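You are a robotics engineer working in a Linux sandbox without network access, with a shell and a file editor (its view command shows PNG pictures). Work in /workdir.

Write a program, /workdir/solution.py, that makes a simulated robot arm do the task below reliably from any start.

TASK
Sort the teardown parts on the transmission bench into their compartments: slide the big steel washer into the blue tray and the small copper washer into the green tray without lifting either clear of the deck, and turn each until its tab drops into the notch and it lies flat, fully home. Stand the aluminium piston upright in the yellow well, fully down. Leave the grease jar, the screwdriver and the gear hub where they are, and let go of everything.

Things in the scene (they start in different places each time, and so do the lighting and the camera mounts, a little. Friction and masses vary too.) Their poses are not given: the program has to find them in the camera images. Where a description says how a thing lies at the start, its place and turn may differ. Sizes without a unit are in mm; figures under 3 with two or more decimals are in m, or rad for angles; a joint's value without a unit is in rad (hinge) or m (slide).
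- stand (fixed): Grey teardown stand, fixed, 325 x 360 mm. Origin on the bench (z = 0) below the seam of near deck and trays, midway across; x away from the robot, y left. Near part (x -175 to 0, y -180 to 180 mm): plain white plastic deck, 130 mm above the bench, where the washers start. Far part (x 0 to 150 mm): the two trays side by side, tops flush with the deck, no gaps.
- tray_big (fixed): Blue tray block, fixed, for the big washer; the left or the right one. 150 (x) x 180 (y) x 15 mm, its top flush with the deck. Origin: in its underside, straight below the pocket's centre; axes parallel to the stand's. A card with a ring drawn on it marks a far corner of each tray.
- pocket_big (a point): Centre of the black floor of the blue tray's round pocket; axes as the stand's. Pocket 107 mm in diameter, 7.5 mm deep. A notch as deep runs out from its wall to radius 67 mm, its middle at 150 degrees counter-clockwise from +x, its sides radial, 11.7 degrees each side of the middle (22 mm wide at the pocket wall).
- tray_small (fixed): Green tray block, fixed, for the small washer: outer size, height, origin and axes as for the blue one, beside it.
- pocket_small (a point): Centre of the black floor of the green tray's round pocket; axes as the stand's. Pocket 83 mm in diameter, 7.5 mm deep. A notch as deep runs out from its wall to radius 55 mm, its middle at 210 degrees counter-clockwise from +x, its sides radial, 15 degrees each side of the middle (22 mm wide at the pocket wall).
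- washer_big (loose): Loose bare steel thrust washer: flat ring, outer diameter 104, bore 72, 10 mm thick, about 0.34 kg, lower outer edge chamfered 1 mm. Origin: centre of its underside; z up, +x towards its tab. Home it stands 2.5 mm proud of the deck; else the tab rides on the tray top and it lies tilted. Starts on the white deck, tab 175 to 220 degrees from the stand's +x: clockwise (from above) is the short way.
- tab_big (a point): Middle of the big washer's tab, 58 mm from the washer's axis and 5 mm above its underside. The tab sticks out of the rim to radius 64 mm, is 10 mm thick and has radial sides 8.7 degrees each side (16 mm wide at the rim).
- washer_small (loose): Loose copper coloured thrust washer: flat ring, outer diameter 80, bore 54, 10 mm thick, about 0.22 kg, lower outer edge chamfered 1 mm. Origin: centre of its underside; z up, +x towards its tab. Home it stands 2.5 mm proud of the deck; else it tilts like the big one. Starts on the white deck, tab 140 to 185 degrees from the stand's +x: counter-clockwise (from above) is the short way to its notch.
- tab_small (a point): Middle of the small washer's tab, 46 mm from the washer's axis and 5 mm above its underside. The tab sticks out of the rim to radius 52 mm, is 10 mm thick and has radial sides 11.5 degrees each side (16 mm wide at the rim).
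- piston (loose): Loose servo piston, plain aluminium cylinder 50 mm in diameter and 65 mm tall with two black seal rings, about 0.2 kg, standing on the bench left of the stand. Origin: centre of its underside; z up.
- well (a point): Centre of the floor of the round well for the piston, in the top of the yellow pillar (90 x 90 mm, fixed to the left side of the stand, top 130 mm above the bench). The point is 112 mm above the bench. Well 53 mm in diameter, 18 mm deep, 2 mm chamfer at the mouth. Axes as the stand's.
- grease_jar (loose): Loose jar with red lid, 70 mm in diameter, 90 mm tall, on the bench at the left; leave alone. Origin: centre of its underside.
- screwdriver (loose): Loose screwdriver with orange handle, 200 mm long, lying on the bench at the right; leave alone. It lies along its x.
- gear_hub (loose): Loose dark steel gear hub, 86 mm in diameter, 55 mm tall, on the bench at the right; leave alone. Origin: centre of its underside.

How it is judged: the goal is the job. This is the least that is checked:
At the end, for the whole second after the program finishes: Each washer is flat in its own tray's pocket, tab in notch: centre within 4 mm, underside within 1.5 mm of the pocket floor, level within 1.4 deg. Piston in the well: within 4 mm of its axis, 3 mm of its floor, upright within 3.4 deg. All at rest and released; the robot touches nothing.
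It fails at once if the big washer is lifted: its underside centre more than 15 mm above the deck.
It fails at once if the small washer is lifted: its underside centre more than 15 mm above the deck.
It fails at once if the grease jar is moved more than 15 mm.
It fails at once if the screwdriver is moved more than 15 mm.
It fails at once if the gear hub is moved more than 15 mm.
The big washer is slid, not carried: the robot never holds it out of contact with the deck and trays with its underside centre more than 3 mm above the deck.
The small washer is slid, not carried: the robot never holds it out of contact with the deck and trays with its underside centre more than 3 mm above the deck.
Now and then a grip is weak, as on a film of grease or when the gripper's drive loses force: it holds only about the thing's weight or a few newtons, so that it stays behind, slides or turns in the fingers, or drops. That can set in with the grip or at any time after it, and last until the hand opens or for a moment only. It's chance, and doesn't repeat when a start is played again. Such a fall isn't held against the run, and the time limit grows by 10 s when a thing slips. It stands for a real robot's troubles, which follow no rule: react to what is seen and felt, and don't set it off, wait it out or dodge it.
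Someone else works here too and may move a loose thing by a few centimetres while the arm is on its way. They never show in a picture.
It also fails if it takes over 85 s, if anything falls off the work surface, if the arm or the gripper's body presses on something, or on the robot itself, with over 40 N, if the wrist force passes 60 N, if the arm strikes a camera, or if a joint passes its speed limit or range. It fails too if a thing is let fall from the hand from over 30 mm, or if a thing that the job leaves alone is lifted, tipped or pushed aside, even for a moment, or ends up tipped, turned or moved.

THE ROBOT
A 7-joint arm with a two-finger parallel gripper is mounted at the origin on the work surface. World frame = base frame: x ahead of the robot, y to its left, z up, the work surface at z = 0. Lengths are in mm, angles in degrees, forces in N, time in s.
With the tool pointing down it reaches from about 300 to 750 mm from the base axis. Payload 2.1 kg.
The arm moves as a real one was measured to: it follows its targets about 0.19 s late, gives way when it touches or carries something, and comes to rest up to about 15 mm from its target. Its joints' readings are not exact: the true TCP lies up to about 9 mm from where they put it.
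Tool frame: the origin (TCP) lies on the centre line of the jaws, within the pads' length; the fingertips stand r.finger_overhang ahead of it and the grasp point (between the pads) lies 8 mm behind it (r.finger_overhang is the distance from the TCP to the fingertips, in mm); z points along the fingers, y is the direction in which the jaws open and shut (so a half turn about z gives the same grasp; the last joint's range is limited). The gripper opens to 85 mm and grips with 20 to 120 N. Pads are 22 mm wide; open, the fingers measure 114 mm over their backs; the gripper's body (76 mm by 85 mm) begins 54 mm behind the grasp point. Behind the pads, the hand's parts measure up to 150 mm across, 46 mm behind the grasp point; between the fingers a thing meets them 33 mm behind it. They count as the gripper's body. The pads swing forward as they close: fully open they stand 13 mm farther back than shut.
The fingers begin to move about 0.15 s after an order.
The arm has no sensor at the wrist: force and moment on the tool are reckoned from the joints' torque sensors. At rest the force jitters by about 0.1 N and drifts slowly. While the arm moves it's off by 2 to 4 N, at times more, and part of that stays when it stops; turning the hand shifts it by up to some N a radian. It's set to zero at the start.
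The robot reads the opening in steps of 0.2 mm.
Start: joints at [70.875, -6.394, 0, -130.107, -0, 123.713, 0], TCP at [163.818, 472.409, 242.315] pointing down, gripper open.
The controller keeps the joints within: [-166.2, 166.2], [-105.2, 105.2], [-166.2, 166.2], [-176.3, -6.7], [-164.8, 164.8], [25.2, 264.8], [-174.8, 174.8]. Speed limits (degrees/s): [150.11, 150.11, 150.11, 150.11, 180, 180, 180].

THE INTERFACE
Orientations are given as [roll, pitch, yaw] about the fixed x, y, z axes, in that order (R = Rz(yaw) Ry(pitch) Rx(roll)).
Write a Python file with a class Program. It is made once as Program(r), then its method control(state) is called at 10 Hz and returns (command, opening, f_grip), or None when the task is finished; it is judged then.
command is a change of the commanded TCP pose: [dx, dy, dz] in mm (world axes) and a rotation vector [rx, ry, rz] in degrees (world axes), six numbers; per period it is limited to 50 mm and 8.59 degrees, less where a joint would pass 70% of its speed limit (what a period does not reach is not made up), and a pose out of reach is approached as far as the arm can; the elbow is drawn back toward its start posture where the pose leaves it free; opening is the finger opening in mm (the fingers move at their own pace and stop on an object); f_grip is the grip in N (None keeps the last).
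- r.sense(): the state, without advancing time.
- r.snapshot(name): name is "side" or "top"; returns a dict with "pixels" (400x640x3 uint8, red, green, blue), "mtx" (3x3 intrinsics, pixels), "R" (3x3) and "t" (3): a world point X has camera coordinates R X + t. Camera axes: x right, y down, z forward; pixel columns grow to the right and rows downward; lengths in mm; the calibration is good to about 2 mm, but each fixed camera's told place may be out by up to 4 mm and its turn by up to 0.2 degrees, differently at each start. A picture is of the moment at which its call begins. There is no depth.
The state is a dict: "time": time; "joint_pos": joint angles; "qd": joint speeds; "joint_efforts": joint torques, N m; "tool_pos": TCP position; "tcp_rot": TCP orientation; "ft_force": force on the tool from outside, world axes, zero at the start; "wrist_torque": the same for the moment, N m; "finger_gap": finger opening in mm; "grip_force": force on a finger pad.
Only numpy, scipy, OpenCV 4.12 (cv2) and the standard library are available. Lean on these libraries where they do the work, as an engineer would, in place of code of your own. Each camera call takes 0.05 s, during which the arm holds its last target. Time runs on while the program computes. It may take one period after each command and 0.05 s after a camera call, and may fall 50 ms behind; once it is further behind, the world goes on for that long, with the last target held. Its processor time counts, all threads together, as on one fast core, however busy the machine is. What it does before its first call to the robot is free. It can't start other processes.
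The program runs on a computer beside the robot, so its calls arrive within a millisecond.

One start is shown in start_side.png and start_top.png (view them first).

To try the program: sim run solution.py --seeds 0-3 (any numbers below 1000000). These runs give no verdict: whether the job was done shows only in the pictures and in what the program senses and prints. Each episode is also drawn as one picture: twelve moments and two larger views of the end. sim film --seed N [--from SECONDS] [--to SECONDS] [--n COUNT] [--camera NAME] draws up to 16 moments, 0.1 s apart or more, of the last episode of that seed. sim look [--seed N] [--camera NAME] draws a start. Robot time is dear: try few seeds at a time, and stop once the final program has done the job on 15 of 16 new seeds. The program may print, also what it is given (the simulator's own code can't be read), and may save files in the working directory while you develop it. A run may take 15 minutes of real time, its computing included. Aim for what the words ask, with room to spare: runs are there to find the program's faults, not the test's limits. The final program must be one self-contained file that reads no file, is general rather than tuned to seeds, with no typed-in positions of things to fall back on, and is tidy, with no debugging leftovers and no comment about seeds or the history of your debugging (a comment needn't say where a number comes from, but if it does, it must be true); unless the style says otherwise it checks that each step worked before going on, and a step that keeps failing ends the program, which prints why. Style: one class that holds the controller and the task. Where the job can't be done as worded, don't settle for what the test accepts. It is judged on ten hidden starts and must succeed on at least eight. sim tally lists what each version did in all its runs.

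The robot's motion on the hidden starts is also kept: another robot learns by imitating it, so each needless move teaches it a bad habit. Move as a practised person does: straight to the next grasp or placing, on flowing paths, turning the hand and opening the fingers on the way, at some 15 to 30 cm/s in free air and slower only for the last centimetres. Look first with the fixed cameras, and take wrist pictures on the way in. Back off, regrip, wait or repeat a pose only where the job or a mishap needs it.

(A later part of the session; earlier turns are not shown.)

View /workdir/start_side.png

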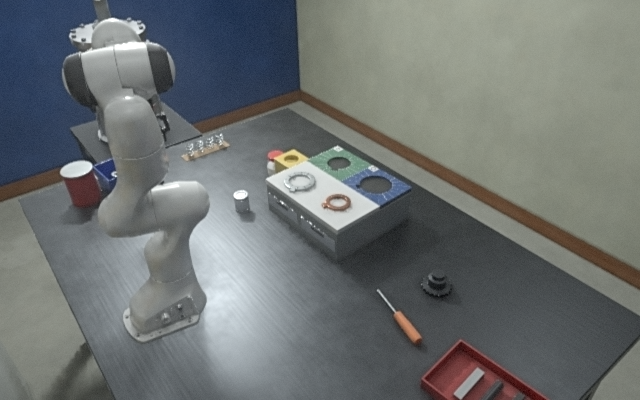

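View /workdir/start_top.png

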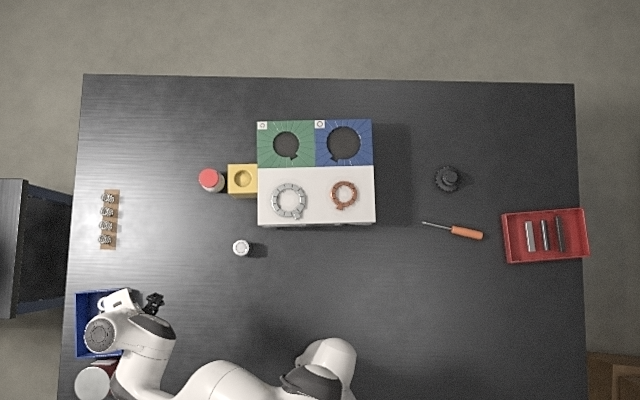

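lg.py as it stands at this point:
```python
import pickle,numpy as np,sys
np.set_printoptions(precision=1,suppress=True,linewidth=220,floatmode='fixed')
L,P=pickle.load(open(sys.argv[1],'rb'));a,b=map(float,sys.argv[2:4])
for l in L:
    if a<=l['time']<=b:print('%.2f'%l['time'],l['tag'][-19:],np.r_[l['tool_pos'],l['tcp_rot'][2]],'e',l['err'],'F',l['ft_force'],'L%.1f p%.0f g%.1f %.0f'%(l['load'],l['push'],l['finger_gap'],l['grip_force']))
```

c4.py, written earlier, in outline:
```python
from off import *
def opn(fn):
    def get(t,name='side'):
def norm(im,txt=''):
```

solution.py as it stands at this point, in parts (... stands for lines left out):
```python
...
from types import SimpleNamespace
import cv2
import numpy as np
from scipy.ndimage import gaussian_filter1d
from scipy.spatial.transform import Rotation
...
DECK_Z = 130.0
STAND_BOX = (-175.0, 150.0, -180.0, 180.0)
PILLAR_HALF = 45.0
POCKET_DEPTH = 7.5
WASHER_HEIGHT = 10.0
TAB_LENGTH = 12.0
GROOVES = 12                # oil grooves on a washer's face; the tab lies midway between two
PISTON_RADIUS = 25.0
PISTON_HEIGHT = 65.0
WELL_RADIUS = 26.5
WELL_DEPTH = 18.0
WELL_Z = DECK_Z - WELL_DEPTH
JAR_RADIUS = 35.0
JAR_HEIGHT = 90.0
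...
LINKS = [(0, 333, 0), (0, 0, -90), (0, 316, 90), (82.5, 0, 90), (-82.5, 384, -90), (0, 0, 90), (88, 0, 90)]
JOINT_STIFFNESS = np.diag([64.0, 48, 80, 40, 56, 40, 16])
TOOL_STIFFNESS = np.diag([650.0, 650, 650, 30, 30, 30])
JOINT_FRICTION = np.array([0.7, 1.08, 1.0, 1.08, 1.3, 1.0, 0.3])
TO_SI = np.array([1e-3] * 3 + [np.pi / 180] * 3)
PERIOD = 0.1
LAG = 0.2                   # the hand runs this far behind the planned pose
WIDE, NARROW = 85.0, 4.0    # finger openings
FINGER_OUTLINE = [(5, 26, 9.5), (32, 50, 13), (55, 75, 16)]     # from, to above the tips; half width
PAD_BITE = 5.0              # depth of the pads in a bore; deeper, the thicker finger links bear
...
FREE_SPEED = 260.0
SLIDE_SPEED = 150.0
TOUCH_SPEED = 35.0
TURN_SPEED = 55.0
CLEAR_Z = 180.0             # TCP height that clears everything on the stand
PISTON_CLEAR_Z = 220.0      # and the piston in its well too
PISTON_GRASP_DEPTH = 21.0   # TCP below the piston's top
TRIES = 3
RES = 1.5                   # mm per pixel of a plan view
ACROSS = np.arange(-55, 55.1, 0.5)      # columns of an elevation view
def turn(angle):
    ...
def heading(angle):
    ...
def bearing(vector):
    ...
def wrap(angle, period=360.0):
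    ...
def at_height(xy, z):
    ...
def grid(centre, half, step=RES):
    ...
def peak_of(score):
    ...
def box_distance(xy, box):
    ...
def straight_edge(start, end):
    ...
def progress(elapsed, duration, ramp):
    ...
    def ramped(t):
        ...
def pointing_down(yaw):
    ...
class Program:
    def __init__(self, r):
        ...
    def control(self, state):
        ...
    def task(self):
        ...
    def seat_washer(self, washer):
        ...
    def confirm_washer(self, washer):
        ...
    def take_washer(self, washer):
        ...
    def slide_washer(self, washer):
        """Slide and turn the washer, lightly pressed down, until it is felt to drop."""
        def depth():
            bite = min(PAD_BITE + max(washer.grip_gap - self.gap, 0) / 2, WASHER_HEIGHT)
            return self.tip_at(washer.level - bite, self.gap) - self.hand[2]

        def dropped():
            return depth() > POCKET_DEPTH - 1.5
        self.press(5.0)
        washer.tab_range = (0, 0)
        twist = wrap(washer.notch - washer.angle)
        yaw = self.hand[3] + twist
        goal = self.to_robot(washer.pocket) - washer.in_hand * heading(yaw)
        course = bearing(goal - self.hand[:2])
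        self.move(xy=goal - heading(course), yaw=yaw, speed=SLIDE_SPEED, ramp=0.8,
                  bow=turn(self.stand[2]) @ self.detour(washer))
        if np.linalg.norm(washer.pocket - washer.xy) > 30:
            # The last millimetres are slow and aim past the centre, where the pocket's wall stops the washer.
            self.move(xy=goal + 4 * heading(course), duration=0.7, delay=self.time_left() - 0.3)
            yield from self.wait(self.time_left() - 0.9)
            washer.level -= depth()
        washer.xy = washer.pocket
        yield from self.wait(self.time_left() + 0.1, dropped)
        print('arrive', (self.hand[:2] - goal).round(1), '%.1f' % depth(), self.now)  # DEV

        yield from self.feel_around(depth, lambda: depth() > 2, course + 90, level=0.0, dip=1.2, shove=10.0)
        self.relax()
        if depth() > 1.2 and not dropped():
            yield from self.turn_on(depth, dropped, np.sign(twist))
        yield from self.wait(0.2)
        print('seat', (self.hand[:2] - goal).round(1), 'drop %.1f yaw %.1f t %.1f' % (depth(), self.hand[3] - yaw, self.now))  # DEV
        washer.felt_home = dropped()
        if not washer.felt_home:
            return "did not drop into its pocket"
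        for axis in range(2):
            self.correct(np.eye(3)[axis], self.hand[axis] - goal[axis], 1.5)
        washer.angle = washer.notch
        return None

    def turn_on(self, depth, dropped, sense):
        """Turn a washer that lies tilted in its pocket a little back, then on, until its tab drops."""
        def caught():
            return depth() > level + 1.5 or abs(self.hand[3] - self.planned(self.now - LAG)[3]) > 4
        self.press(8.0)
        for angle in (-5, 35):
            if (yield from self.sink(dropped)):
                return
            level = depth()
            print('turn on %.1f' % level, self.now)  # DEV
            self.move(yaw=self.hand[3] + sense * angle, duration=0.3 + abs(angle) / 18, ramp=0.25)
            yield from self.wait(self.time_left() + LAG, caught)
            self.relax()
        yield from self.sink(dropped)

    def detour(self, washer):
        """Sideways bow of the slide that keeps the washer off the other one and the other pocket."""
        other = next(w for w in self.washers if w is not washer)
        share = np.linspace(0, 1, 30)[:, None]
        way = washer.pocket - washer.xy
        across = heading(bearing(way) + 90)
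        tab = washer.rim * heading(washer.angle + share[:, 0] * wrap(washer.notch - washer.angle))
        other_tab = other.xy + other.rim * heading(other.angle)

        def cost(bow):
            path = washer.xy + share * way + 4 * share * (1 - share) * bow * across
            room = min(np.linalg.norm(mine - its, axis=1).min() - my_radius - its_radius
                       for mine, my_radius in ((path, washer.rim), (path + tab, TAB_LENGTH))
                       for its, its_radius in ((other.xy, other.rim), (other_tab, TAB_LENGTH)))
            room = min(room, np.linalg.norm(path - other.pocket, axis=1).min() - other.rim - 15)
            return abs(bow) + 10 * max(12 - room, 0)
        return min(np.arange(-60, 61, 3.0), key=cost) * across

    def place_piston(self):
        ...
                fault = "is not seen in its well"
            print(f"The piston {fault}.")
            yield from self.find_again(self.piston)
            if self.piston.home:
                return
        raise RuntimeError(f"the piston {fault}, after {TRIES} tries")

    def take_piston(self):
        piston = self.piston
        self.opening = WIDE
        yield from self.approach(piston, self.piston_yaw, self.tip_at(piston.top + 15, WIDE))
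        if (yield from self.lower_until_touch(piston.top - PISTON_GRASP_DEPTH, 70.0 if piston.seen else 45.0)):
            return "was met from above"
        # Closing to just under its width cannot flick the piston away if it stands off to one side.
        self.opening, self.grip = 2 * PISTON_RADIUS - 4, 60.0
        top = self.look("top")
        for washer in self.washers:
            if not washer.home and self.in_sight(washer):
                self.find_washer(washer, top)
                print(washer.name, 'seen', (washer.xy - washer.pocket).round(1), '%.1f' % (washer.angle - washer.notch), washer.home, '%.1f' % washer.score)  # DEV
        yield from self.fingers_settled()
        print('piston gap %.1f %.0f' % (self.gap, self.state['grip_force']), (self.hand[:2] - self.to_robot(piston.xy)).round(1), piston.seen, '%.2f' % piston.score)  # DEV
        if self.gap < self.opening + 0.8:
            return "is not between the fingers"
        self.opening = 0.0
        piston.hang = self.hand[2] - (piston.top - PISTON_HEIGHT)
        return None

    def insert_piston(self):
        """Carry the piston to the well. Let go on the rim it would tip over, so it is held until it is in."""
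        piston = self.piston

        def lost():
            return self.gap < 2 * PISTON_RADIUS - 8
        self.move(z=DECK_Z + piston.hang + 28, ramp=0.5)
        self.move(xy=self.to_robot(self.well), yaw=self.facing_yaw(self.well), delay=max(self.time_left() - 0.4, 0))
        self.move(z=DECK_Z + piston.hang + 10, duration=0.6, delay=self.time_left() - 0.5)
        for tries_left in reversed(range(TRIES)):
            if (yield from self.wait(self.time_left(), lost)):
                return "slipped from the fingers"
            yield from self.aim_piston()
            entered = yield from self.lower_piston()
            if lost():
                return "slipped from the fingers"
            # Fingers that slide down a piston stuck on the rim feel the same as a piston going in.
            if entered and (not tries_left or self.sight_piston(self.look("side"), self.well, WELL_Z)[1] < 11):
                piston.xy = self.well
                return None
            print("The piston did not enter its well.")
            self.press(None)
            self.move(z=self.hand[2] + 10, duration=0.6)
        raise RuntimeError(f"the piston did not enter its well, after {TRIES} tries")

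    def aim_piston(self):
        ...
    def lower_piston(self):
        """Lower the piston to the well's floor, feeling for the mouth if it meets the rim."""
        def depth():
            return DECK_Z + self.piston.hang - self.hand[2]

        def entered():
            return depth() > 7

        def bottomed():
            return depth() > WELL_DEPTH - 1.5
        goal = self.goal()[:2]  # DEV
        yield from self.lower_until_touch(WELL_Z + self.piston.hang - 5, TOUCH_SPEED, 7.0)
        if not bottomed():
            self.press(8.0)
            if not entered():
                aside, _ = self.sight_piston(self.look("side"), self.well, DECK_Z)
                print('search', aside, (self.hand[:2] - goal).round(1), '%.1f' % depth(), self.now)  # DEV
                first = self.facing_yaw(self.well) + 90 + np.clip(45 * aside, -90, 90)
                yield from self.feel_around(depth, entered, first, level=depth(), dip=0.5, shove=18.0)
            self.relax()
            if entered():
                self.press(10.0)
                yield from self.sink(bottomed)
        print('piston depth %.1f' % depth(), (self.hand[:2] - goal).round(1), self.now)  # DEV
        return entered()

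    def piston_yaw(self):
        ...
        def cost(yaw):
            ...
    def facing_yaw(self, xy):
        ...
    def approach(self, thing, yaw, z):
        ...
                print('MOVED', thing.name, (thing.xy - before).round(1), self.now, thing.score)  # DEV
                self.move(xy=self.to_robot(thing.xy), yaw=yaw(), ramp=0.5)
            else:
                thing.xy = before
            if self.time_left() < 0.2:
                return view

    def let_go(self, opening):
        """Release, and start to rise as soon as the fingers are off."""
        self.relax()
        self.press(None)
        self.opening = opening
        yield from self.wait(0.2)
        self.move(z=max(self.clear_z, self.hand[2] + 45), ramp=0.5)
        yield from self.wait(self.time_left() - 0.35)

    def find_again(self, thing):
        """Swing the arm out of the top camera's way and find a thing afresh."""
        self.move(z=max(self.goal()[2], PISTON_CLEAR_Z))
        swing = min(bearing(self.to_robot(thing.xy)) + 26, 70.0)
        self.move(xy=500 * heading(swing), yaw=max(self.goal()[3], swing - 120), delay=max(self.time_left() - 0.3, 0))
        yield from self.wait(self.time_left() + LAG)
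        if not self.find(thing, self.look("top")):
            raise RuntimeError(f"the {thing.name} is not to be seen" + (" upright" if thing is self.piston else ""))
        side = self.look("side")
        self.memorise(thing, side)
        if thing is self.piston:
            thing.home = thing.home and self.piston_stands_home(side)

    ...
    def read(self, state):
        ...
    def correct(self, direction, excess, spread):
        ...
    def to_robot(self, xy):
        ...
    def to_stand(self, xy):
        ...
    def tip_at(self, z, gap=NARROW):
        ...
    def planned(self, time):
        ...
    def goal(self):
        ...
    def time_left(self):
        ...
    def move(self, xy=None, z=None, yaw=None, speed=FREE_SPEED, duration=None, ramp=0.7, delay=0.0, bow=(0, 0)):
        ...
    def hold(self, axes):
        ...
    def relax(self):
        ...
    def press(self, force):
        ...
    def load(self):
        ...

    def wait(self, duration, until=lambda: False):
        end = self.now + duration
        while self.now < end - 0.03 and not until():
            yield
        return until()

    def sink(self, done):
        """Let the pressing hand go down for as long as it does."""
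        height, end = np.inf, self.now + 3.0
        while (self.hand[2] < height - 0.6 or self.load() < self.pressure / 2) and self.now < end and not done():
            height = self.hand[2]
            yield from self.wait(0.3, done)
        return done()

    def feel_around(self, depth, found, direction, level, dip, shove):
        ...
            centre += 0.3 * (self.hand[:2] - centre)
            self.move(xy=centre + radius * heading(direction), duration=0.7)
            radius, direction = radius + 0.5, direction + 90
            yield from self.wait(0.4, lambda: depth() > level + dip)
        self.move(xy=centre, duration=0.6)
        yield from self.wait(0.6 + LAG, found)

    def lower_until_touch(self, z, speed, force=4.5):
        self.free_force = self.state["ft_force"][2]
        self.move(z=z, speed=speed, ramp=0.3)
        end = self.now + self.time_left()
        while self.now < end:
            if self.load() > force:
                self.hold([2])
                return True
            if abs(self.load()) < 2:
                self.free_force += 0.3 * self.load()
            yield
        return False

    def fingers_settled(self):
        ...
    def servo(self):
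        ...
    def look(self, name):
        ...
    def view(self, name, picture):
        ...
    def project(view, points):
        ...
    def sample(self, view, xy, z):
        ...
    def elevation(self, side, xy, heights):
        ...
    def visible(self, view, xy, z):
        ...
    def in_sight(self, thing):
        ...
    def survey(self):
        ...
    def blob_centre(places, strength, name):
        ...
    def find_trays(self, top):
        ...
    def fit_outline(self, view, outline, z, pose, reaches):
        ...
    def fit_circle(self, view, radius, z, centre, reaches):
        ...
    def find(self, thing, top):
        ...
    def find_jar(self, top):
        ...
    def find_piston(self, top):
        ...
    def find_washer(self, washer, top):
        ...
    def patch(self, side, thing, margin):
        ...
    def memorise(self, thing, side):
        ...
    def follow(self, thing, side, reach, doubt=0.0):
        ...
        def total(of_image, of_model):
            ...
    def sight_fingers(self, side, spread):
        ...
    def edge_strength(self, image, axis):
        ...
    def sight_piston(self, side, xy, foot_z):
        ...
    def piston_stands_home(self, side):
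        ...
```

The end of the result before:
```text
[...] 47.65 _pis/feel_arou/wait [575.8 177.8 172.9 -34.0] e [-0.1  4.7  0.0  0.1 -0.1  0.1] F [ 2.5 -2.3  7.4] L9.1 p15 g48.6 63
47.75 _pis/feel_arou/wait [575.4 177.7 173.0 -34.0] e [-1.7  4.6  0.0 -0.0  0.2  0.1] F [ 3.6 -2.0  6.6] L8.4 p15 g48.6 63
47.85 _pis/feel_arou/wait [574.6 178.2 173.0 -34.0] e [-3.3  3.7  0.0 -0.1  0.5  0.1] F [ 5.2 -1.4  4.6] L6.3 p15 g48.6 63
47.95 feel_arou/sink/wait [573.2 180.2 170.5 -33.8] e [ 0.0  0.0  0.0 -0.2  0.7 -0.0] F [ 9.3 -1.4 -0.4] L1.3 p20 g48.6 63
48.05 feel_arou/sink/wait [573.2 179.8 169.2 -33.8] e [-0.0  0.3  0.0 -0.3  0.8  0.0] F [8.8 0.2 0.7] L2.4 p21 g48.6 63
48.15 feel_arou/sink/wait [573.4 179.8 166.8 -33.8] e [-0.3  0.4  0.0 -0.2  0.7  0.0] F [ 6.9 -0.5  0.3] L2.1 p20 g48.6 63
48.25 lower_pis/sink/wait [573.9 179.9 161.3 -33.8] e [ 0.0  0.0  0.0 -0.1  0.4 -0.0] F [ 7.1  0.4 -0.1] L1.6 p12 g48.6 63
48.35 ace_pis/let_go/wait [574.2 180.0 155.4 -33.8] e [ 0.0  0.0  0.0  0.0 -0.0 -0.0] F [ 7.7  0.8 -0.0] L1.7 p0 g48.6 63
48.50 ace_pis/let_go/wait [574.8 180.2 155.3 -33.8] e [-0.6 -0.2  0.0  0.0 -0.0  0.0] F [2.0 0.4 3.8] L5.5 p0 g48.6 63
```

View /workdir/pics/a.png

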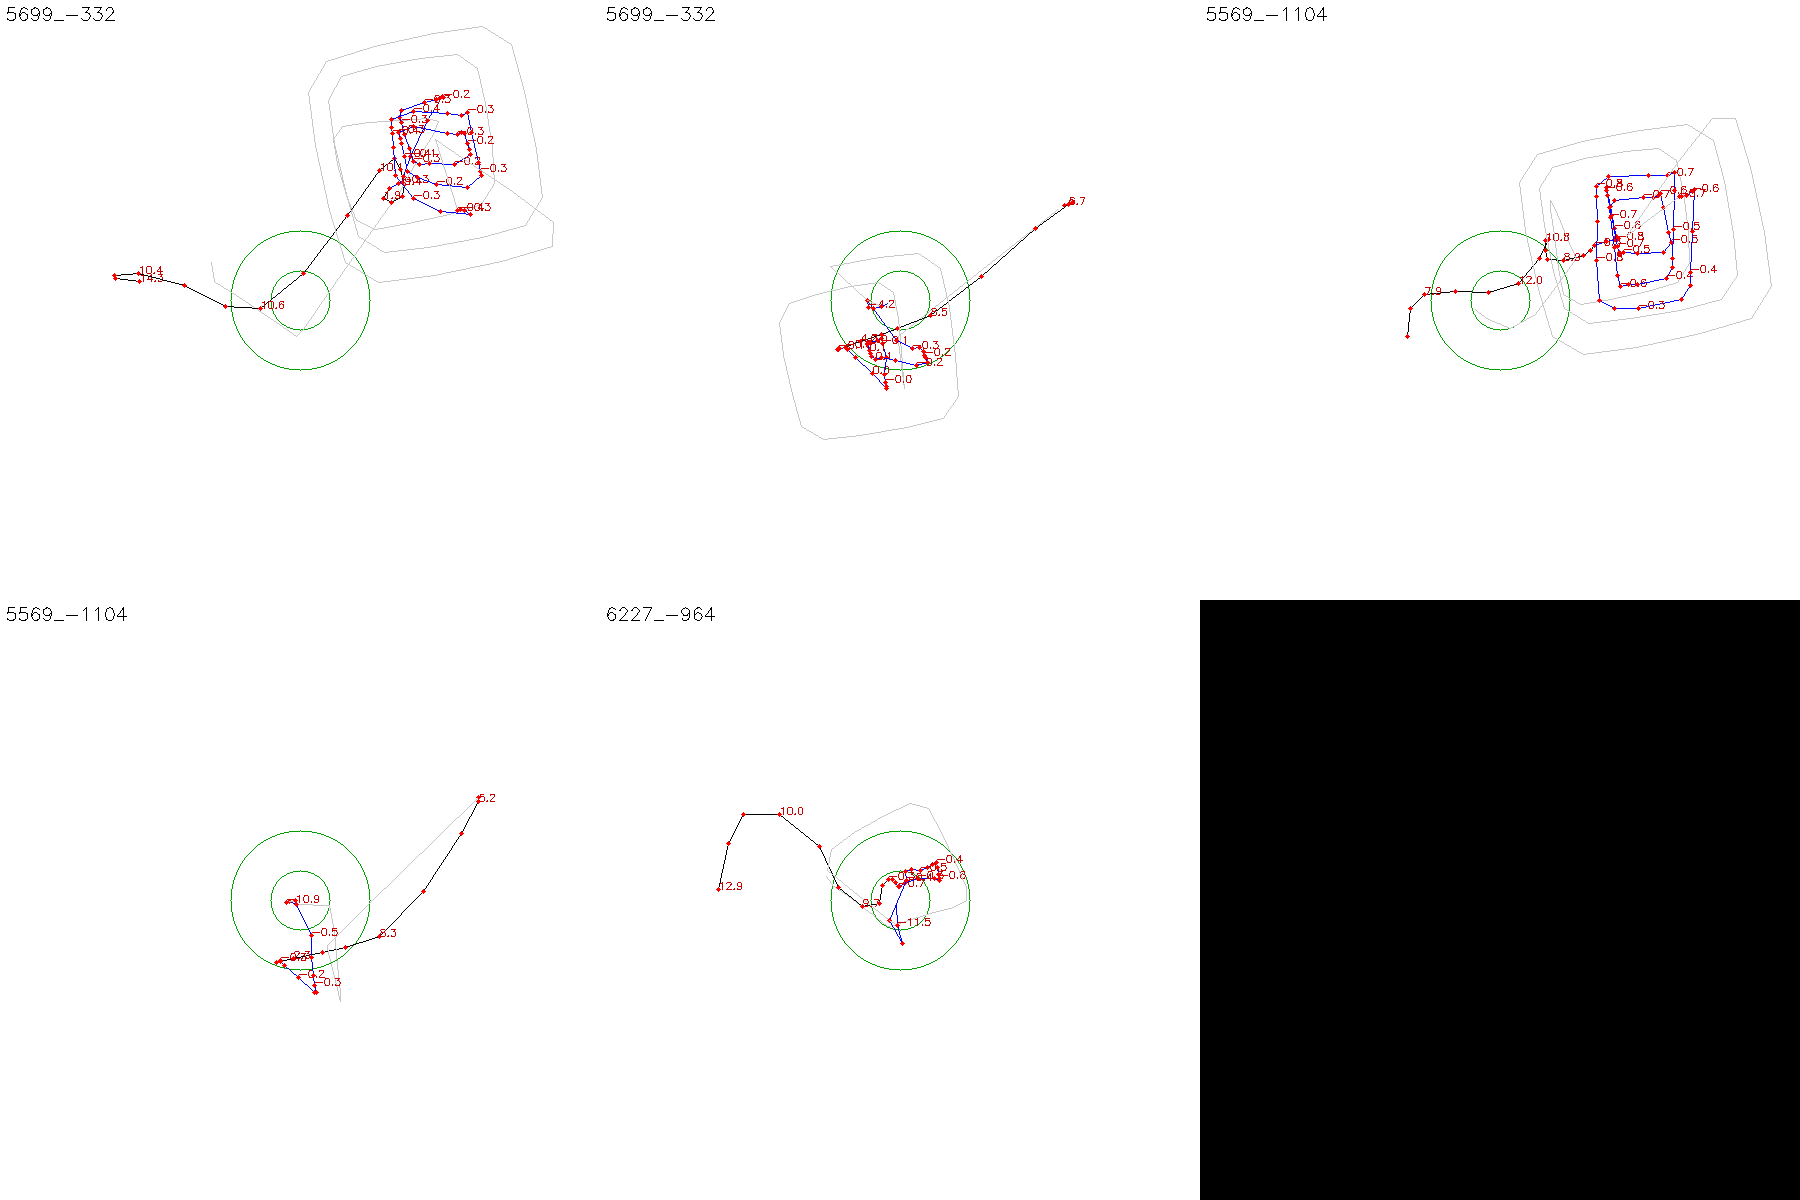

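```bash
cd /workdir && python3 - <<'E'
s=open('solution.py').read()
def rep(a,b):
    global s
    assert s.count(a)==1,a
    s=s.replace(a,b)
def between(a,b,new):
    global s
    i=s.index(a);j=s.index(b,i) if b else len(s);s=s[:i]+new+s[j:]
between("        if not bottomed():\n            self.press(8.0)","        print('piston depth",'''        if not bottomed():
            print('touch', (self.hand[:2] - goal).round(1), '%.1f' % depth(), self.now)  # DEV
            if not (yield from self.shove(entered, 18.0)):
                self.press(8.0)
                aside, _ = self.sight_piston(self.look("side"), self.well, DECK_Z)
                print('search', aside, (self.hand[:2] - goal).round(1), '%.1f' % depth(), self.now)  # DEV
                first = self.facing_yaw(self.well) + 90 + np.clip(45 * aside, -90, 90)
                yield from self.feel_around(depth, entered, first, level=depth(), dip=0.5, force=18.0)
            if entered():
                yield from self.shove(bottomed, 10.0)
''')
rep("dip=1.2, shove=10.0","dip=1.2, force=10.0")
between("    def sink(self","    def lower_until_touch",'''    def shove(self, done, force):
        """Ease off sideways and press down for as long as the hand sinks."""
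        self.relax()
        self.press(force)
        height, end = np.inf, self.now + 3.0
        while (self.hand[2] < height - 0.6 or self.load() < force / 2) and self.now < end and not done():
            height = self.hand[2]
            yield from self.wait(0.5, done)
        return done()

    def feel_around(self, depth, found, direction, level, dip, force):
        """Circle ever wider with the pressed part and shove it down where it dips.

        The arm sticks, so the part's circles are some 4 mm smaller than the planned ones.
        """
        centre, radius, pressure = self.hand[:2].copy(), 6.0, self.pressure
        for _ in range(12):
            if depth() > level + dip and not found():
                print('dip %.1f' % depth(), self.now)  # DEV
                yield from self.shove(found, force)
                self.press(pressure)
                direction = bearing(self.hand[:2] - centre)
                centre, radius, level = self.hand[:2].copy(), 5.0, depth()
            if found():
                return
            centre += 0.15 * (self.hand[:2] - centre)
            self.move(xy=centre + radius * heading(direction), duration=0.7)
            radius, direction = radius + 0.8, direction + 90
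            yield from self.wait(0.4, lambda: depth() > level + dip)

''')
between("        self.press(8.0)\n        for angle in (-5, 35)","    def detour",'''        for angle in (-5, 35):
            if (yield from self.shove(dropped, 8.0)):
                return
            level = depth()
            print('turn on %.1f' % level, self.now)  # DEV
            self.move(yaw=self.hand[3] + sense * angle, duration=0.3 + abs(angle) / 18, ramp=0.25)
            yield from self.wait(self.time_left() + LAG, caught)
        yield from self.shove(dropped, 8.0)

''')
rep('''            print("The piston did not enter its well.")
''','''            print("The piston did not enter its well.")
            self.relax()
''')
rep("self.move(z=self.hand[2] + 10, duration=0.6)","self.move(z=self.hand[2] + 12, duration=0.6)")
open('solution.py','w').write(s)
E
grep -n sink solution.py
cat > inj.txt <<'E'
_Logged = Program
class Program(_Logged):
    na = 0
    def aim_piston(s):
        s.na += 1
        yield from super().aim_piston()
        if s.na == 1:
            k = int(abs(s.stand[1])) % 2
            d = {-33: 6.0 * heading(55), -110: 2.5 * heading(235)}.get(int(s.stand[1]), 3 * heading(145)); print('inject', d)
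            s.move(xy=s.goal()[:2] + d, duration=0.5); yield from s.wait(0.6)
E
cat solution.py wrap.txt inj.txt > dev.py; sim run dev.py --seeds 18-20 | grep -v fingers
```

```text
555:        """Ease off sideways and press down for as long as the hand sinks."""
seed 18: ran (35.05 s)
  peaks (forces smoothed over 0.04 s; joint_speed as a share of its limit): {'wrist_N': 12.67, 'joint_speed': 0.4}; upsets: ['piston was moved 35 mm at 15.6 s']
  printed:
    big washer offset [  0.3 -11.5  -0.8] gap 57.8 e 0.7 score 0.95
    arrive [ 1.3 -1.1] 7.4 6.55
    seat [ 3.3 -0.9] drop 7.9 yaw -0.2 t 6.8
    small washer offset [ -2.5 -11.5  -0.8] gap 37.9 e 1.1 score 0.96
    arrive [ 2.1 -0.5] 8.5 12.5
    seat [ 3.2 -0.7] drop 8.3 yaw -0.0 t 12.7
    MOVED piston [27.9 18. ] 15.9 0.8125231
    big washer seen [ 1.3 -0.9] 0.5 True 4.4
    small washer seen [ 0.9 -1.1] 0.7 True 5.9
    piston gap 48.4 63 [1.1 0.9] True 0.91
    piston gap 48.6 62 [0.1 0.8] True 0.96
    held -2.5 3.5
    inject [3.44145862 4.91491227]
    touch [0.4 1.1] 1.1 30.1
    search 0.0 [0.3 1.1] 1.3 30.6
    dip 4.4 32.15
    piston depth 18.9 [-3.8 -3. ] 32.45
    home? aside -0.5 proud 2.0 1.3600391
    Done: both washers and the piston are home.
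    runs/5699_-332.pkl
seed 19: ran (28.1 s)
  peaks (forces smoothed over 0.04 s; joint_speed as a share of its limit): {'wrist_N': 13.43, 'joint_speed': 0.35}
  printed:
    big washer offset [ -3.5 -11.7  -0.7] gap 57.3 e 0.5 score 0.83
    arrive [0.5 2.6] 8.0 7.9
    seat [0.7 2.4] drop 7.9 yaw -0.0 t 8.1
    small washer offset [ -1.2 -11.4  -0.7] gap 38.3 e 0.4 score 0.93
    arrive [-0.2 -0.7] 8.0 14.25
    seat [ 1.  -1.4] drop 8.0 yaw 0.1 t 14.4
    big washer seen [-0.3  1.7] 0.9 True 4.5
    small washer seen [ 0.8 -0.7] 1.0 True 5.1
    piston gap 48.6 62 [1.  0.4] True 0.97
    held -2.5 2.0
    inject [-1.43394109 -2.04788011]
    touch [-1.2  0.1] 1.0 23.65
    search -1.5 [-1.4  0.1] 1.2 24.15
    dip 2.2 25.1
    piston depth 18.6 [0.8 3. ] 25.5
    home? aside 0.0 proud -0.5 1.3739889
    Done: both washers and the piston are home.
    runs/5569_-1104.pkl
seed 20: ran (28.05 s)
  peaks (forces smoothed over 0.04 s; joint_speed as a share of its limit): {'wrist_N': 19.76, 'joint_speed': 0.43}; upsets: ['piston was moved 26 mm at 1.2 s']
  printed:
    big washer offset [ 2.  -3.1 -0.8] gap 57.1 e -0.5 score 0.89
    arrive [ 0.7 -1.1] 7.8 6.9
    seat [ 1.9 -0.8] drop 7.8 yaw -0.2 t 7.1
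    small washer offset [ 0.3 -4.  -0.9] gap 38.9 e 1.8 score 0.96
    arrive [ 2.8 -2.7] -0.3 13.15
    seat [1.  3.7] drop 8.1 yaw 0.2 t 14.1
    MOVED piston [-21.2  15.9] 15.05 1.0000001
    big washer seen [1.2 0.1] 0.4 True 4.2
    small washer seen [0.6 2.2] 0.2 True 4.4
    piston gap 48.6 62 [1.8 0.3] True 0.89
    held -5.0 1.0
    inject [-2.45745613  1.72072931]
    touch [-0.7  0.9] 0.5 24.1
    search -3.0 [-0.8  1.1] 0.8 24.6
    dip 1.6 25.15
    piston depth 18.3 [0.3 1. ] 25.45
    home? aside -2.0 proud -0.5 1.4072858
    Done: both washers and the piston are home.
    runs/5922_-1343.pkl
seed 18 drawn, picture: /workdir/pics/film_44_18.png
seed 19 drawn, picture: /workdir/pics/film_44_19.png
seed 20 drawn, picture: /workdir/pics/film_44_20.png
3 run
```

```bash
cd /workdir && python3 lg.py runs/5699_-332.pkl 16.3 23; sim film --seed 18 --from 17 --to 22 --n 12 --camera side
```

```text
16.35 _pist/approach/wait [501.4 427.2 132.2 -33.9] e [ 4.1  7.3 -3.1  0.5 -0.3  0.1] F [ 1.7 -0.1 -0.4] L-1.3 p0 g85.1 0
16.45 _pist/approach/wait [510.9 430.2 111.5 -34.2] e [ 5.2  9.1 -1.5  0.4 -0.4  0.4] F [ 2.6 -0.3  0.2] L-0.8 p0 g85.1 0
16.55 _pist/approach/wait [516.8 432.8  92.0 -34.4] e [ 3.8  8.6  2.0  0.4 -0.5  0.6] F [ 3.5  0.1 -0.1] L-1.1 p0 g85.1 0
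16.65 take_pist/lower_unt [519.2 435.2  77.8 -34.5] e [ 1.7  6.2  5.5  0.4 -0.6  0.6] F [ 2.5 -1.1 -0.4] L0.0 p0 g85.1 0
16.80 take_pist/lower_unt [520.4 438.7  70.6 -34.3] e [ 0.5  2.7  6.5  0.4 -0.5  0.5] F [ 2.7 -0.4 -0.4] L-0.0 p0 g85.1 0
16.90 take_pist/lower_unt [521.3 440.6  72.1 -34.2] e [-0.3  0.8  4.7  0.3 -0.3  0.4] F [ 2.2 -0.9  0.1] L0.3 p0 g85.1 0
17.00 take_pist/lower_unt [522.4 441.5  72.7 -34.2] e [-1.4 -0.1  2.3  0.2 -0.1  0.4] F [2.1 0.0 0.5] L0.5 p0 g85.1 0
17.10 take_pist/lower_unt [523.2 441.0  71.3 -34.2] e [-2.2  0.4 -1.5  0.2  0.2  0.4] F [ 3.0 -0.0  1.9] L1.4 p0 g85.1 0
17.20 take_pist/lower_unt [523.0 439.8  67.0 -34.2] e [-2.1  1.6 -4.1  0.2  0.3  0.4] F [2.8 0.6 1.3] L0.5 p0 g85.1 0
17.30 take_pist/lower_unt [522.5 438.9  60.0 -34.2] e [-1.5  2.5 -4.1  0.3  0.3  0.4] F [1.7 0.6 0.3] L-0.4 p0 g85.1 0
17.40 take_pist/lower_unt [522.0 438.4  52.1 -34.2] e [-1.0  2.9 -3.0  0.4  0.2  0.3] F [ 2.5 -0.2 -0.0] L-0.5 p0 g85.1 0
17.50 pist/fingers_s/wait [521.3 438.0  45.3 -34.1] e [-0.3  3.3 -0.9  0.4  0.0  0.3] F [ 2.6 -0.3 -0.0] L-0.4 p0 g85.1 0
17.65 pist/fingers_s/wait [520.4 437.7  41.0 -34.1] e [ 0.6  3.6  1.9  0.2 -0.3  0.3] F [ 2.9 -0.4  0.7] L0.3 p0 g85.1 0
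17.75 pist/fingers_s/wait [520.9 438.1  41.6 -34.1] e [ 0.0  3.3  1.4  0.2 -0.3  0.3] F [ 2.7 -0.4  0.5] L0.1 p0 g79.5 0
17.85 take_pist/fingers_s [521.9 439.0  42.7 -34.0] e [-1.0  2.3  0.3  0.2 -0.1  0.2] F [ 3.2 -0.4  0.6] L0.2 p0 g65.8 0
17.95 take_pist/fingers_s [522.6 440.7  43.9 -33.9] e [-1.6  0.6 -0.9  0.2  0.2  0.1] F [3.4 0.6 0.3] L-0.1 p0 g51.1 1
18.05 take_pist/fingers_s [522.8 442.0  45.0 -33.9] e [-1.7 -0.7 -2.0  0.1  0.3  0.0] F [ 2.4 -0.6 -2.5] L-3.0 p0 g48.4 62
18.15 _pis/insert_pi/wait [522.1 442.2  44.4 -34.0] e [-1.1 -0.9 -1.4  0.1  0.2  0.1] F [ 2.7 -1.1  0.1] L-0.4 p0 g48.4 63
18.25 _pis/insert_pi/wait [522.1 442.1  44.3 -34.0] e [-1.0 -0.8 -1.3 -0.1  0.0  0.2] F [ 1.8 -0.5  0.2] L-0.2 p0 g49.3 28
18.35 _pis/insert_pi/wait [522.1 442.0  44.3 -34.0] e [-1.1 -0.6 -1.3 -0.2 -0.0  0.1] F [ 2.1 -0.4 -0.4] L-0.8 p0 g49.5 20
18.45 _pis/insert_pi/wait [522.1 442.0  44.4 -33.9] e [-1.1 -0.7 -0.6 -0.1  0.0  0.1] F [ 2.4 -0.8 -1.4] L-1.9 p0 g49.5 19
18.55 _pis/insert_pi/wait [522.8 442.5  46.9 -33.9] e [-1.7 -1.2  2.4 -0.2  0.2  0.1] F [ 1.7 -1.3 -2.6] L-3.1 p0 g49.5 18
18.65 _pis/insert_pi/wait [523.1 442.8  56.2 -34.0] e [-2.0 -1.5  6.2 -0.3  0.1  0.1] F [ 1.6 -0.7 -3.3] L-3.8 p0 g49.5 13
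18.75 _pis/insert_pi/wait [523.8 442.9  75.3 -34.0] e [-2.8 -1.5  7.6 -0.3  0.0  0.2] F [ 1.8 -1.1 -2.5] L-2.9 p0 g46.0 0
18.85 ace_pis/let_go/wait [525.6 443.5 103.6 -34.0] e [ 0.0  0.0  0.0 -0.5  0.2  0.0] F [ 2.7 -0.1 -1.7] L-2.1 p0 g30.2 0
18.95 ace_pis/let_go/wait [526.6 443.7 135.4 -34.1] e [ -1.0  -0.1 -31.8  -0.5   0.3   0.0] F [3.0 0.9 1.6] L1.2 p0 g14.3 0
19.05 ace_pis/let_go/wait [527.8 444.1 151.7 -34.0] e [ -2.2  -0.5 -48.0  -0.7   0.8   0.0] F [3.0 1.0 5.2] L4.7 p0 g12.0 0
19.15 ace_pis/let_go/wait [525.7 442.7 137.7 -34.0] e [ -0.2   0.9 -34.0  -0.3   0.6  -0.1] F [ 3.1 -0.1  2.8] L2.3 p0 g26.9 0
19.25 ace_pis/let_go/wait [522.8 441.0 108.3 -33.9] e [ 2.8  2.6 -4.6  0.2  0.1 -0.1] F [ 3.1 -0.1  0.3] L-0.1 p0 g42.0 0
19.35 ace_pis/let_go/wait [520.7 439.4  85.2 -33.9] e [ 4.8  4.2 19.3  0.6 -0.6 -0.1] F [ 2.7 -0.7 -2.9] L-3.3 p0 g56.7 0
19.45 ace_pis/let_go/wait [522.3 439.7  82.8 -34.0] e [ 3.3  3.9 27.5  0.7 -0.7  0.0] F [ 2.8 -1.2 -3.3] L-3.7 p0 g71.0 0
19.55 ace_pis/let_go/wait [527.5 443.6 100.8 -34.2] e [-1.9 -0.0 22.9  0.3 -0.3  0.2] F [ 2.3 -1.7 -1.8] L-2.2 p0 g84.0 0
19.65 _pis/find_agai/wait [531.5 446.6 131.1 -34.4] e [-5.9 -3.1 13.1 -0.1  0.0  0.4] F [ 3.1  0.7 -0.4] L-0.8 p0 g85.1 0
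19.75 _pis/find_agai/wait [532.7 447.2 164.9 -34.5] e [-7.0 -3.6  3.5 -0.3  0.3  0.5] F [ 2.4  0.8 -0.4] L-0.8 p0 g85.1 0
19.85 _pis/find_agai/wait [531.4 445.6 193.5 -34.5] e [-5.7 -1.9 -2.5 -0.3  0.5  0.4] F [2.8 0.7 1.4] L1.0 p0 g85.1 0
19.95 _pis/find_agai/wait [528.8 443.6 211.8 -34.4] e [-3.3  0.1 -4.1 -0.3  0.6  0.4] F [3.8 0.5 0.8] L0.4 p0 g85.1 0
20.05 _pis/find_agai/wait [525.6 443.8 219.3 -34.2] e [-1.6 -0.0 -2.7 -0.3  0.6  0.2] F [ 3.8 -1.0  1.7] L1.3 p0 g85.1 0
20.15 _pis/find_agai/wait [518.4 444.5 217.5 -33.8] e [ 0.3 -0.5  1.5  0.0  0.3 -0.2] F [ 3.9 -0.2  0.9] L0.5 p0 g85.1 0
20.25 _pis/find_agai/wait [507.5 445.9 212.2 -33.6] e [ 0.6 -1.6  6.8  0.4 -0.0 -0.4] F [ 4.4 -0.6 -0.0] L-0.5 p0 g85.1 0
20.35 _pis/find_agai/wait [492.9 448.3 208.1 -33.5] e [-1.1 -3.5 10.9  0.6 -0.2 -0.5] F [ 5.0 -0.8 -1.2] L-1.6 p0 g85.1 0
20.45 _pis/find_agai/wait [473.8 450.8 207.3 -33.5] e [-3.3 -5.5 11.8  0.6 -0.2 -0.5] F [ 3.7 -0.3 -0.6] L-1.1 p0 g85.1 0
20.55 _pis/find_agai/wait [449.8 453.3 209.4 -33.6] e [-4.1 -7.2  9.6  0.6 -0.2 -0.5] F [ 3.8  0.5 -0.0] L-0.5 p0 g85.1 0
20.65 _pis/find_agai/wait [422.7 455.0 212.9 -33.6] e [-2.8 -8.0  6.1  0.5 -0.2 -0.5] F [3.2 0.3 0.2] L-0.2 p0 g85.1 0
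20.75 _pis/find_agai/wait [394.3 455.4 216.0 -33.6] e [-0.4 -7.6  3.1  0.4 -0.2 -0.5] F [ 3.4 -0.1  0.3] L-0.1 p0 g85.1 0
20.85 _pis/find_agai/wait [366.1 454.8 217.4 -33.6] e [ 1.8 -6.1  1.7  0.3 -0.2 -0.5] F [ 3.5 -0.4 -0.5] L-0.9 p0 g85.1 0
20.95 _pis/find_agai/wait [338.7 453.8 217.3 -33.6] e [ 3.2 -4.3  1.8  0.3 -0.3 -0.4] F [ 3.5  0.8 -0.2] L-0.6 p0 g85.1 0
21.05 _pis/find_agai/wait [312.0 453.2 216.4 -33.7] e [ 3.8 -2.8  2.7  0.3 -0.3 -0.4] F [ 3.7 -0.1 -1.0] L-1.4 p0 g85.1 0
21.15 _pis/find_agai/wait [285.9 453.0 215.6 -33.7] e [ 3.9 -1.8  3.6  0.3 -0.3 -0.3] F [ 2.5 -1.1  0.0] L-0.4 p0 g85.1 0
21.25 _pis/find_agai/wait [260.7 453.1 215.3 -33.7] e [ 3.5 -1.1  3.9  0.3 -0.3 -0.3] F [2.9 0.4 0.1] L-0.3 p0 g85.1 0
21.35 _pis/find_agai/wait [238.1 453.1 215.6 -33.7] e [ 3.0 -0.3  3.5  0.3 -0.2 -0.3] F [ 2.3 -0.8 -0.3] L-0.7 p0 g85.1 0
21.45 _pis/find_agai/wait [219.8 452.6 216.4 -33.7] e [ 2.6  0.8  2.8  0.3 -0.1 -0.3] F [2.0 0.4 0.2] L-0.3 p0 g85.1 0
21.55 _pis/find_agai/wait [207.3 451.5 217.3 -33.7] e [ 2.1  2.3  2.0  0.3  0.0 -0.3] F [ 1.7  0.1 -0.3] L-0.7 p0 g85.1 0
21.65 _pis/find_agai/wait [200.8 450.1 218.1 -33.8] e [ 1.2  3.9  1.2  0.3  0.1 -0.2] F [ 3.0 -0.3  0.4] L-0.1 p0 g85.1 0
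21.75 _pis/find_agai/wait [199.0 450.1 218.7 -33.8] e [ 0.0  4.0  0.6  0.3  0.2 -0.2] F [3.2 0.5 1.4] L1.0 p0 g85.1 0
21.85 _pist/approach/wait [199.6 449.8 218.6 -33.9] e [-1.0  4.3  0.6  0.3  0.2 -0.1] F [3.2 0.4 0.7] L0.3 p0 g85.1 0
22.05 _pist/approach/wait [201.3 449.0 218.4 -34.1] e [-2.7  5.1  0.9  0.3  0.1  0.1] F [ 2.8  0.1 -0.1] L-0.5 p0 g85.1 0
22.15 _pist/approach/wait [202.2 448.9 218.2 -34.3] e [-3.1  5.2  1.0  0.3  0.1  0.2] F [ 2.4  0.2 -0.3] L-0.8 p0 g85.1 0
22.25 _pist/approach/wait [205.2 449.3 218.5 -34.5] e [-3.3  4.6  0.7  0.2  0.1  0.5] F [ 1.9 -0.1 -0.6] L-1.0 p0 g85.1 0
22.35 _pist/approach/wait [211.9 450.2 219.2 -34.6] e [-2.6  3.6  0.0  0.0 -0.0  0.6] F [ 0.7 -0.4 -0.1] L-0.5 p0 g85.1 0
22.50 _pist/approach/wait [229.8 451.4 220.2 -34.6] e [ 1.3  1.6 -1.0 -0.3 -0.1  0.6] F [ 1.1 -0.2 -0.8] L-1.3 p0 g85.1 0
22.60 _pist/approach/wait [247.3 452.1 220.7 -34.5] e [ 4.8  0.3 -1.5 -0.5  0.0  0.5] F [ 0.4 -0.2  0.2] L-0.3 p0 g85.1 0
22.70 _pist/approach/wait [273.1 451.7 221.3 -34.4] e [ 3.7 -0.3 -2.1 -0.8  0.2  0.5] F [ 1.1  0.0 -0.9] L-1.4 p0 g85.1 0
22.80 _pist/approach/wait [302.2 449.7 221.2 -34.5] e [ 0.5  0.8 -2.0 -0.8  0.3  0.5] F [ 1.6 -0.5  0.6] L0.2 p0 g85.1 0
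22.90 _pist/approach/wait [331.1 447.3 220.5 -34.6] e [-2.4  2.2 -1.4 -0.7  0.3  0.6] F [ 2.4 -0.0  0.4] L0.0 p0 g85.1 0
picture: /workdir/pics/part_2_18.png
```

```bash
cd /workdir && cat > wg.py <<'E'
from c4 import *
for fn in sorted(glob.glob('runs/*.pkl')):
    L,P=pickle.load(open(fn,'rb'))
    for key,name in((lambda t:'insert_pi' in t or 'lower_pis' in t or 'aim_p' in t or '_pis/feel' in t or 't_pi/feel' in t,'pist'),(lambda t:'slide_was' in t or '_was/feel' in t,'wash')):
        idx=[i for i,l in enumerate(L) if key(l['tag'])]
        if not idx:continue
        for r in np.split(np.array(idx),np.flatnonzero(np.diff(idx)>8)+1):
            g=np.array([L[i]['grip_force'] for i in r]);ga=np.array([L[i]['finger_gap'] for i in r])
            print(fn[5:9],name,'%.0f..%.0f'%(g.min(),g.max()),'<<<<' if g.min()<.75*np.median(g[:2]) else '',end=' | ')
    print()
E
python3 wg.py
```

```text
5548 pist 62..63  | 5548 wash 31..37  | 5548 wash 26..33  | 
5569 pist 62..64  | 5569 wash 32..36  | 5569 wash 26..39  | 
5621 pist 62..63  | 5621 wash 31..36  | 5621 wash 27..33  | 
5687 pist 62..63  | 5687 wash 31..40  | 5687 wash 28..43  | 5687 wash 27..31  | 
5699 pist 0..63 <<<< | 5699 pist 62..64  | 5699 wash 28..35  | 5699 wash 27..42  | 
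5761 pist 62..62  | 5761 wash 32..37  | 5761 wash 27..35  | 
5776 pist 62..64  | 5776 wash 30..36  | 5776 wash 26..42  | 
5792 wash 29..39  | 5792 wash 29..32  | 5792 wash 28..38  | 
5909 pist 62..63  | 5909 wash 34..39  | 5909 wash 34..48  | 
5920 pist 62..63  | 5920 wash 30..37  | 5920 wash 29..37  | 
5922 pist 62..64  | 5922 wash 31..39  | 5922 wash 29..33  | 
5934 wash 31..38  | 5934 wash 25..35  | 
5934 pist 62..64  | 5934 wash 31..37  | 5934 wash 27..40  | 
5972 pist 62..63  | 5972 wash 30..37  | 5972 wash 27..32  | 
5978 pist 62..63  | 5978 wash 31..37  | 5978 wash 28..34  | 
6050 pist 62..63  | 6050 wash 30..36  | 6050 wash 29..38  | 
6105 pist 62..63  | 6105 wash 31..36  | 6105 wash 28..31  | 
6149 pist 62..63  | 6149 wash 33..42  | 6149 wash 28..32  | 
6183 pist 62..63  | 6183 wash 29..40  | 6183 wash 27..36  | 
6211 pist 62..63  | 6211 wash 31..46  | 6211 wash 29..35  | 
6227 pist 62..63  | 6227 wash 30..39  | 6227 wash 27..38  | 
6286 pist 62..63  | 6286 wash 31..36  | 6286 wash 29..37  |
```

```bash
cd /workdir && python3 - <<'E'
s=open('solution.py').read()
def rep(a,b):
    global s
    assert s.count(a)==1,a
    s=s.replace(a,b)
def between(a,b,new):
    global s
    i=s.index(a);j=s.index(b,i) if b else len(s);s=s[:i]+new+s[j:]
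between("    def take_piston","    def insert_piston",'''    def take_piston(self):
        """Grip the piston from above and start to lift it."""
        piston = self.piston
        self.opening = WIDE
        yield from self.approach(piston, self.piston_yaw, self.tip_at(piston.top + 15, WIDE))
        if (yield from self.lower_until_touch(piston.top - PISTON_GRASP_DEPTH, 70.0 if piston.seen else 45.0)):
            return "was met from above"
        for _ in range(TRIES):
            # Closing to just under its width cannot flick the piston away if it stands off to one side.
            self.opening, self.grip = 2 * PISTON_RADIUS - 4, 60.0
            self.check_washers()
            yield from self.fingers_settled()
            print('piston gap %.1f %.0f' % (self.gap, self.state['grip_force']), (self.hand[:2] - self.to_robot(piston.xy)).round(1), piston.seen, '%.2f' % piston.score)  # DEV
            if self.gap < self.opening + 0.8:
                return "is not between the fingers"
            self.opening = 0.0
            piston.hang = self.hand[2] - (piston.top - PISTON_HEIGHT)
            self.move(z=DECK_Z + piston.hang + 28, ramp=0.5)
            if not (yield from self.wait(0.3, lambda: self.state["grip_force"] < self.grip / 2)):
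                return None
            print("The grip on the piston is weak.")
            self.hold([2])
            yield from self.wait(0.5)
            self.opening = 2 * PISTON_RADIUS + 15
            yield from self.fingers_settled()
        return "cannot be held firmly"

    def check_washers(self):
        """While the arm is off the stand, see whether the washers lie home."""
        top = self.look("top")
        for washer in self.washers:
            if not washer.home and self.in_sight(washer):
                self.find_washer(washer, top)
                print(washer.name, 'seen', (washer.xy - washer.pocket).round(1), '%.1f' % (washer.angle - washer.notch), washer.home, '%.1f' % washer.score)  # DEV

''')
rep('''        self.move(z=DECK_Z + piston.hang + 28, ramp=0.5)
        self.move(xy=self.to_robot(self.well), yaw''','''        self.move(xy=self.to_robot(self.well), yaw''')
between("    def let_go","    def find_again",'''    def let_go(self, opening):
        """Release, and start to rise as soon as the fingers are off. In flight, fly on without a jolt."""
        self.opening = opening
        if self.time_left() > 0.5 and not self.pressure:
            self.strokes = [stroke for stroke in self.strokes if stroke.start < self.now]
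            return
        self.relax()
        self.press(None)
        yield from self.wait(0.2)
        self.move(z=max(self.clear_z, self.hand[2] + 45), ramp=0.5)
        yield from self.wait(self.time_left() - 0.35)

''')
between("            if not (yield from self.shove(entered, 18.0)):","                aside, _ = self","            if not entered():\n                self.press(8.0)\n")
open('solution.py','w').write(s)
E
cat > inj.txt <<'E'
_Logged = Program
class Program(_Logged):
    nl = 0; t0 = None
    def control(s, st):
        st = dict(st)
        if s.opening == 0 and s.nl == 0:
            s.t0 = s.t0 or st['time']
            if st['time'] > s.t0 + 0.15: st['grip_force'] = 15; s.nl = 1
        out = super().control(st)
        if s.nl == 1 and s.opening == 0 and st['time'] > s.t0 + 1.5 and st['tool_pos'][2] < 60 and s.stand[1] < 0 and s.planned(s.now)[2] > 60: s.nl = 2; s.t0 = st['time']
        if s.nl == 2 and out is not None:
            if st['time'] > s.t0 + 0.25: s.nl = 3
            else: return out[0], 52, out[2]
        return out
E
cat solution.py wrap.txt inj.txt > dev.py; sim run dev.py --seeds 21
```

```text
seed 21: ran (39.7 s, 0.05 s of it while the program computed)
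  peaks (forces smoothed over 0.04 s; joint_speed as a share of its limit): {'wrist_N': 11.65, 'joint_speed': 0.4}
  printed:
    fingers -4.0 0.76 3.1
    fingers -1.5 0.75 4.15
    big washer offset [ 0.3 -7.1 -0.7] gap 57.5 e -0.2 score 0.85
    arrive [-0.6  1. ] 7.2 7.45
    seat [0.3 1.2] drop 8.2 yaw 0.0 t 7.7
    fingers 0.5 0.70 10.4
    small washer offset [ 1.8 -6.4 -0.8] gap 38.3 e 0.2 score 0.82
    arrive [ 1.1 -0.9] 3.8 14.0
    turn on 4.0 14.5
    seat [ 0.1 -1.9] drop 8.5 yaw -3.4 t 15.2
    big washer seen [0.5 0.4] -0.4 True 4.6
    small washer seen [ 1.2 -0.4] -3.6 True 5.3
    piston gap 48.6 62 [ 0.9 -0.3] True 0.98
    The grip on the piston is weak.
    piston gap 48.6 62 [ 0.5 -0.2] True 0.98
    The piston slipped from the fingers.
    piston gap 48.6 62 [1.6 0.9] True 0.98
    The grip on the piston is weak.
    piston gap 48.6 62 [1.1 1. ] True 0.98
    held -2.0 0.0
    touch [-0.8  1.3] 1.0 36.15
    search -1.5 [-0.8  1.3] 1.0 36.15
    dip 2.3 36.8
    piston depth 18.6 [0.  0.5] 37.1
    home? aside -1.0 proud 1.0 1.5940534
    Done: both washers and the piston are home.
    runs/6177_-28.pkl
seed 21 drawn, picture: /workdir/pics/film_45_21.png
1 run
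```

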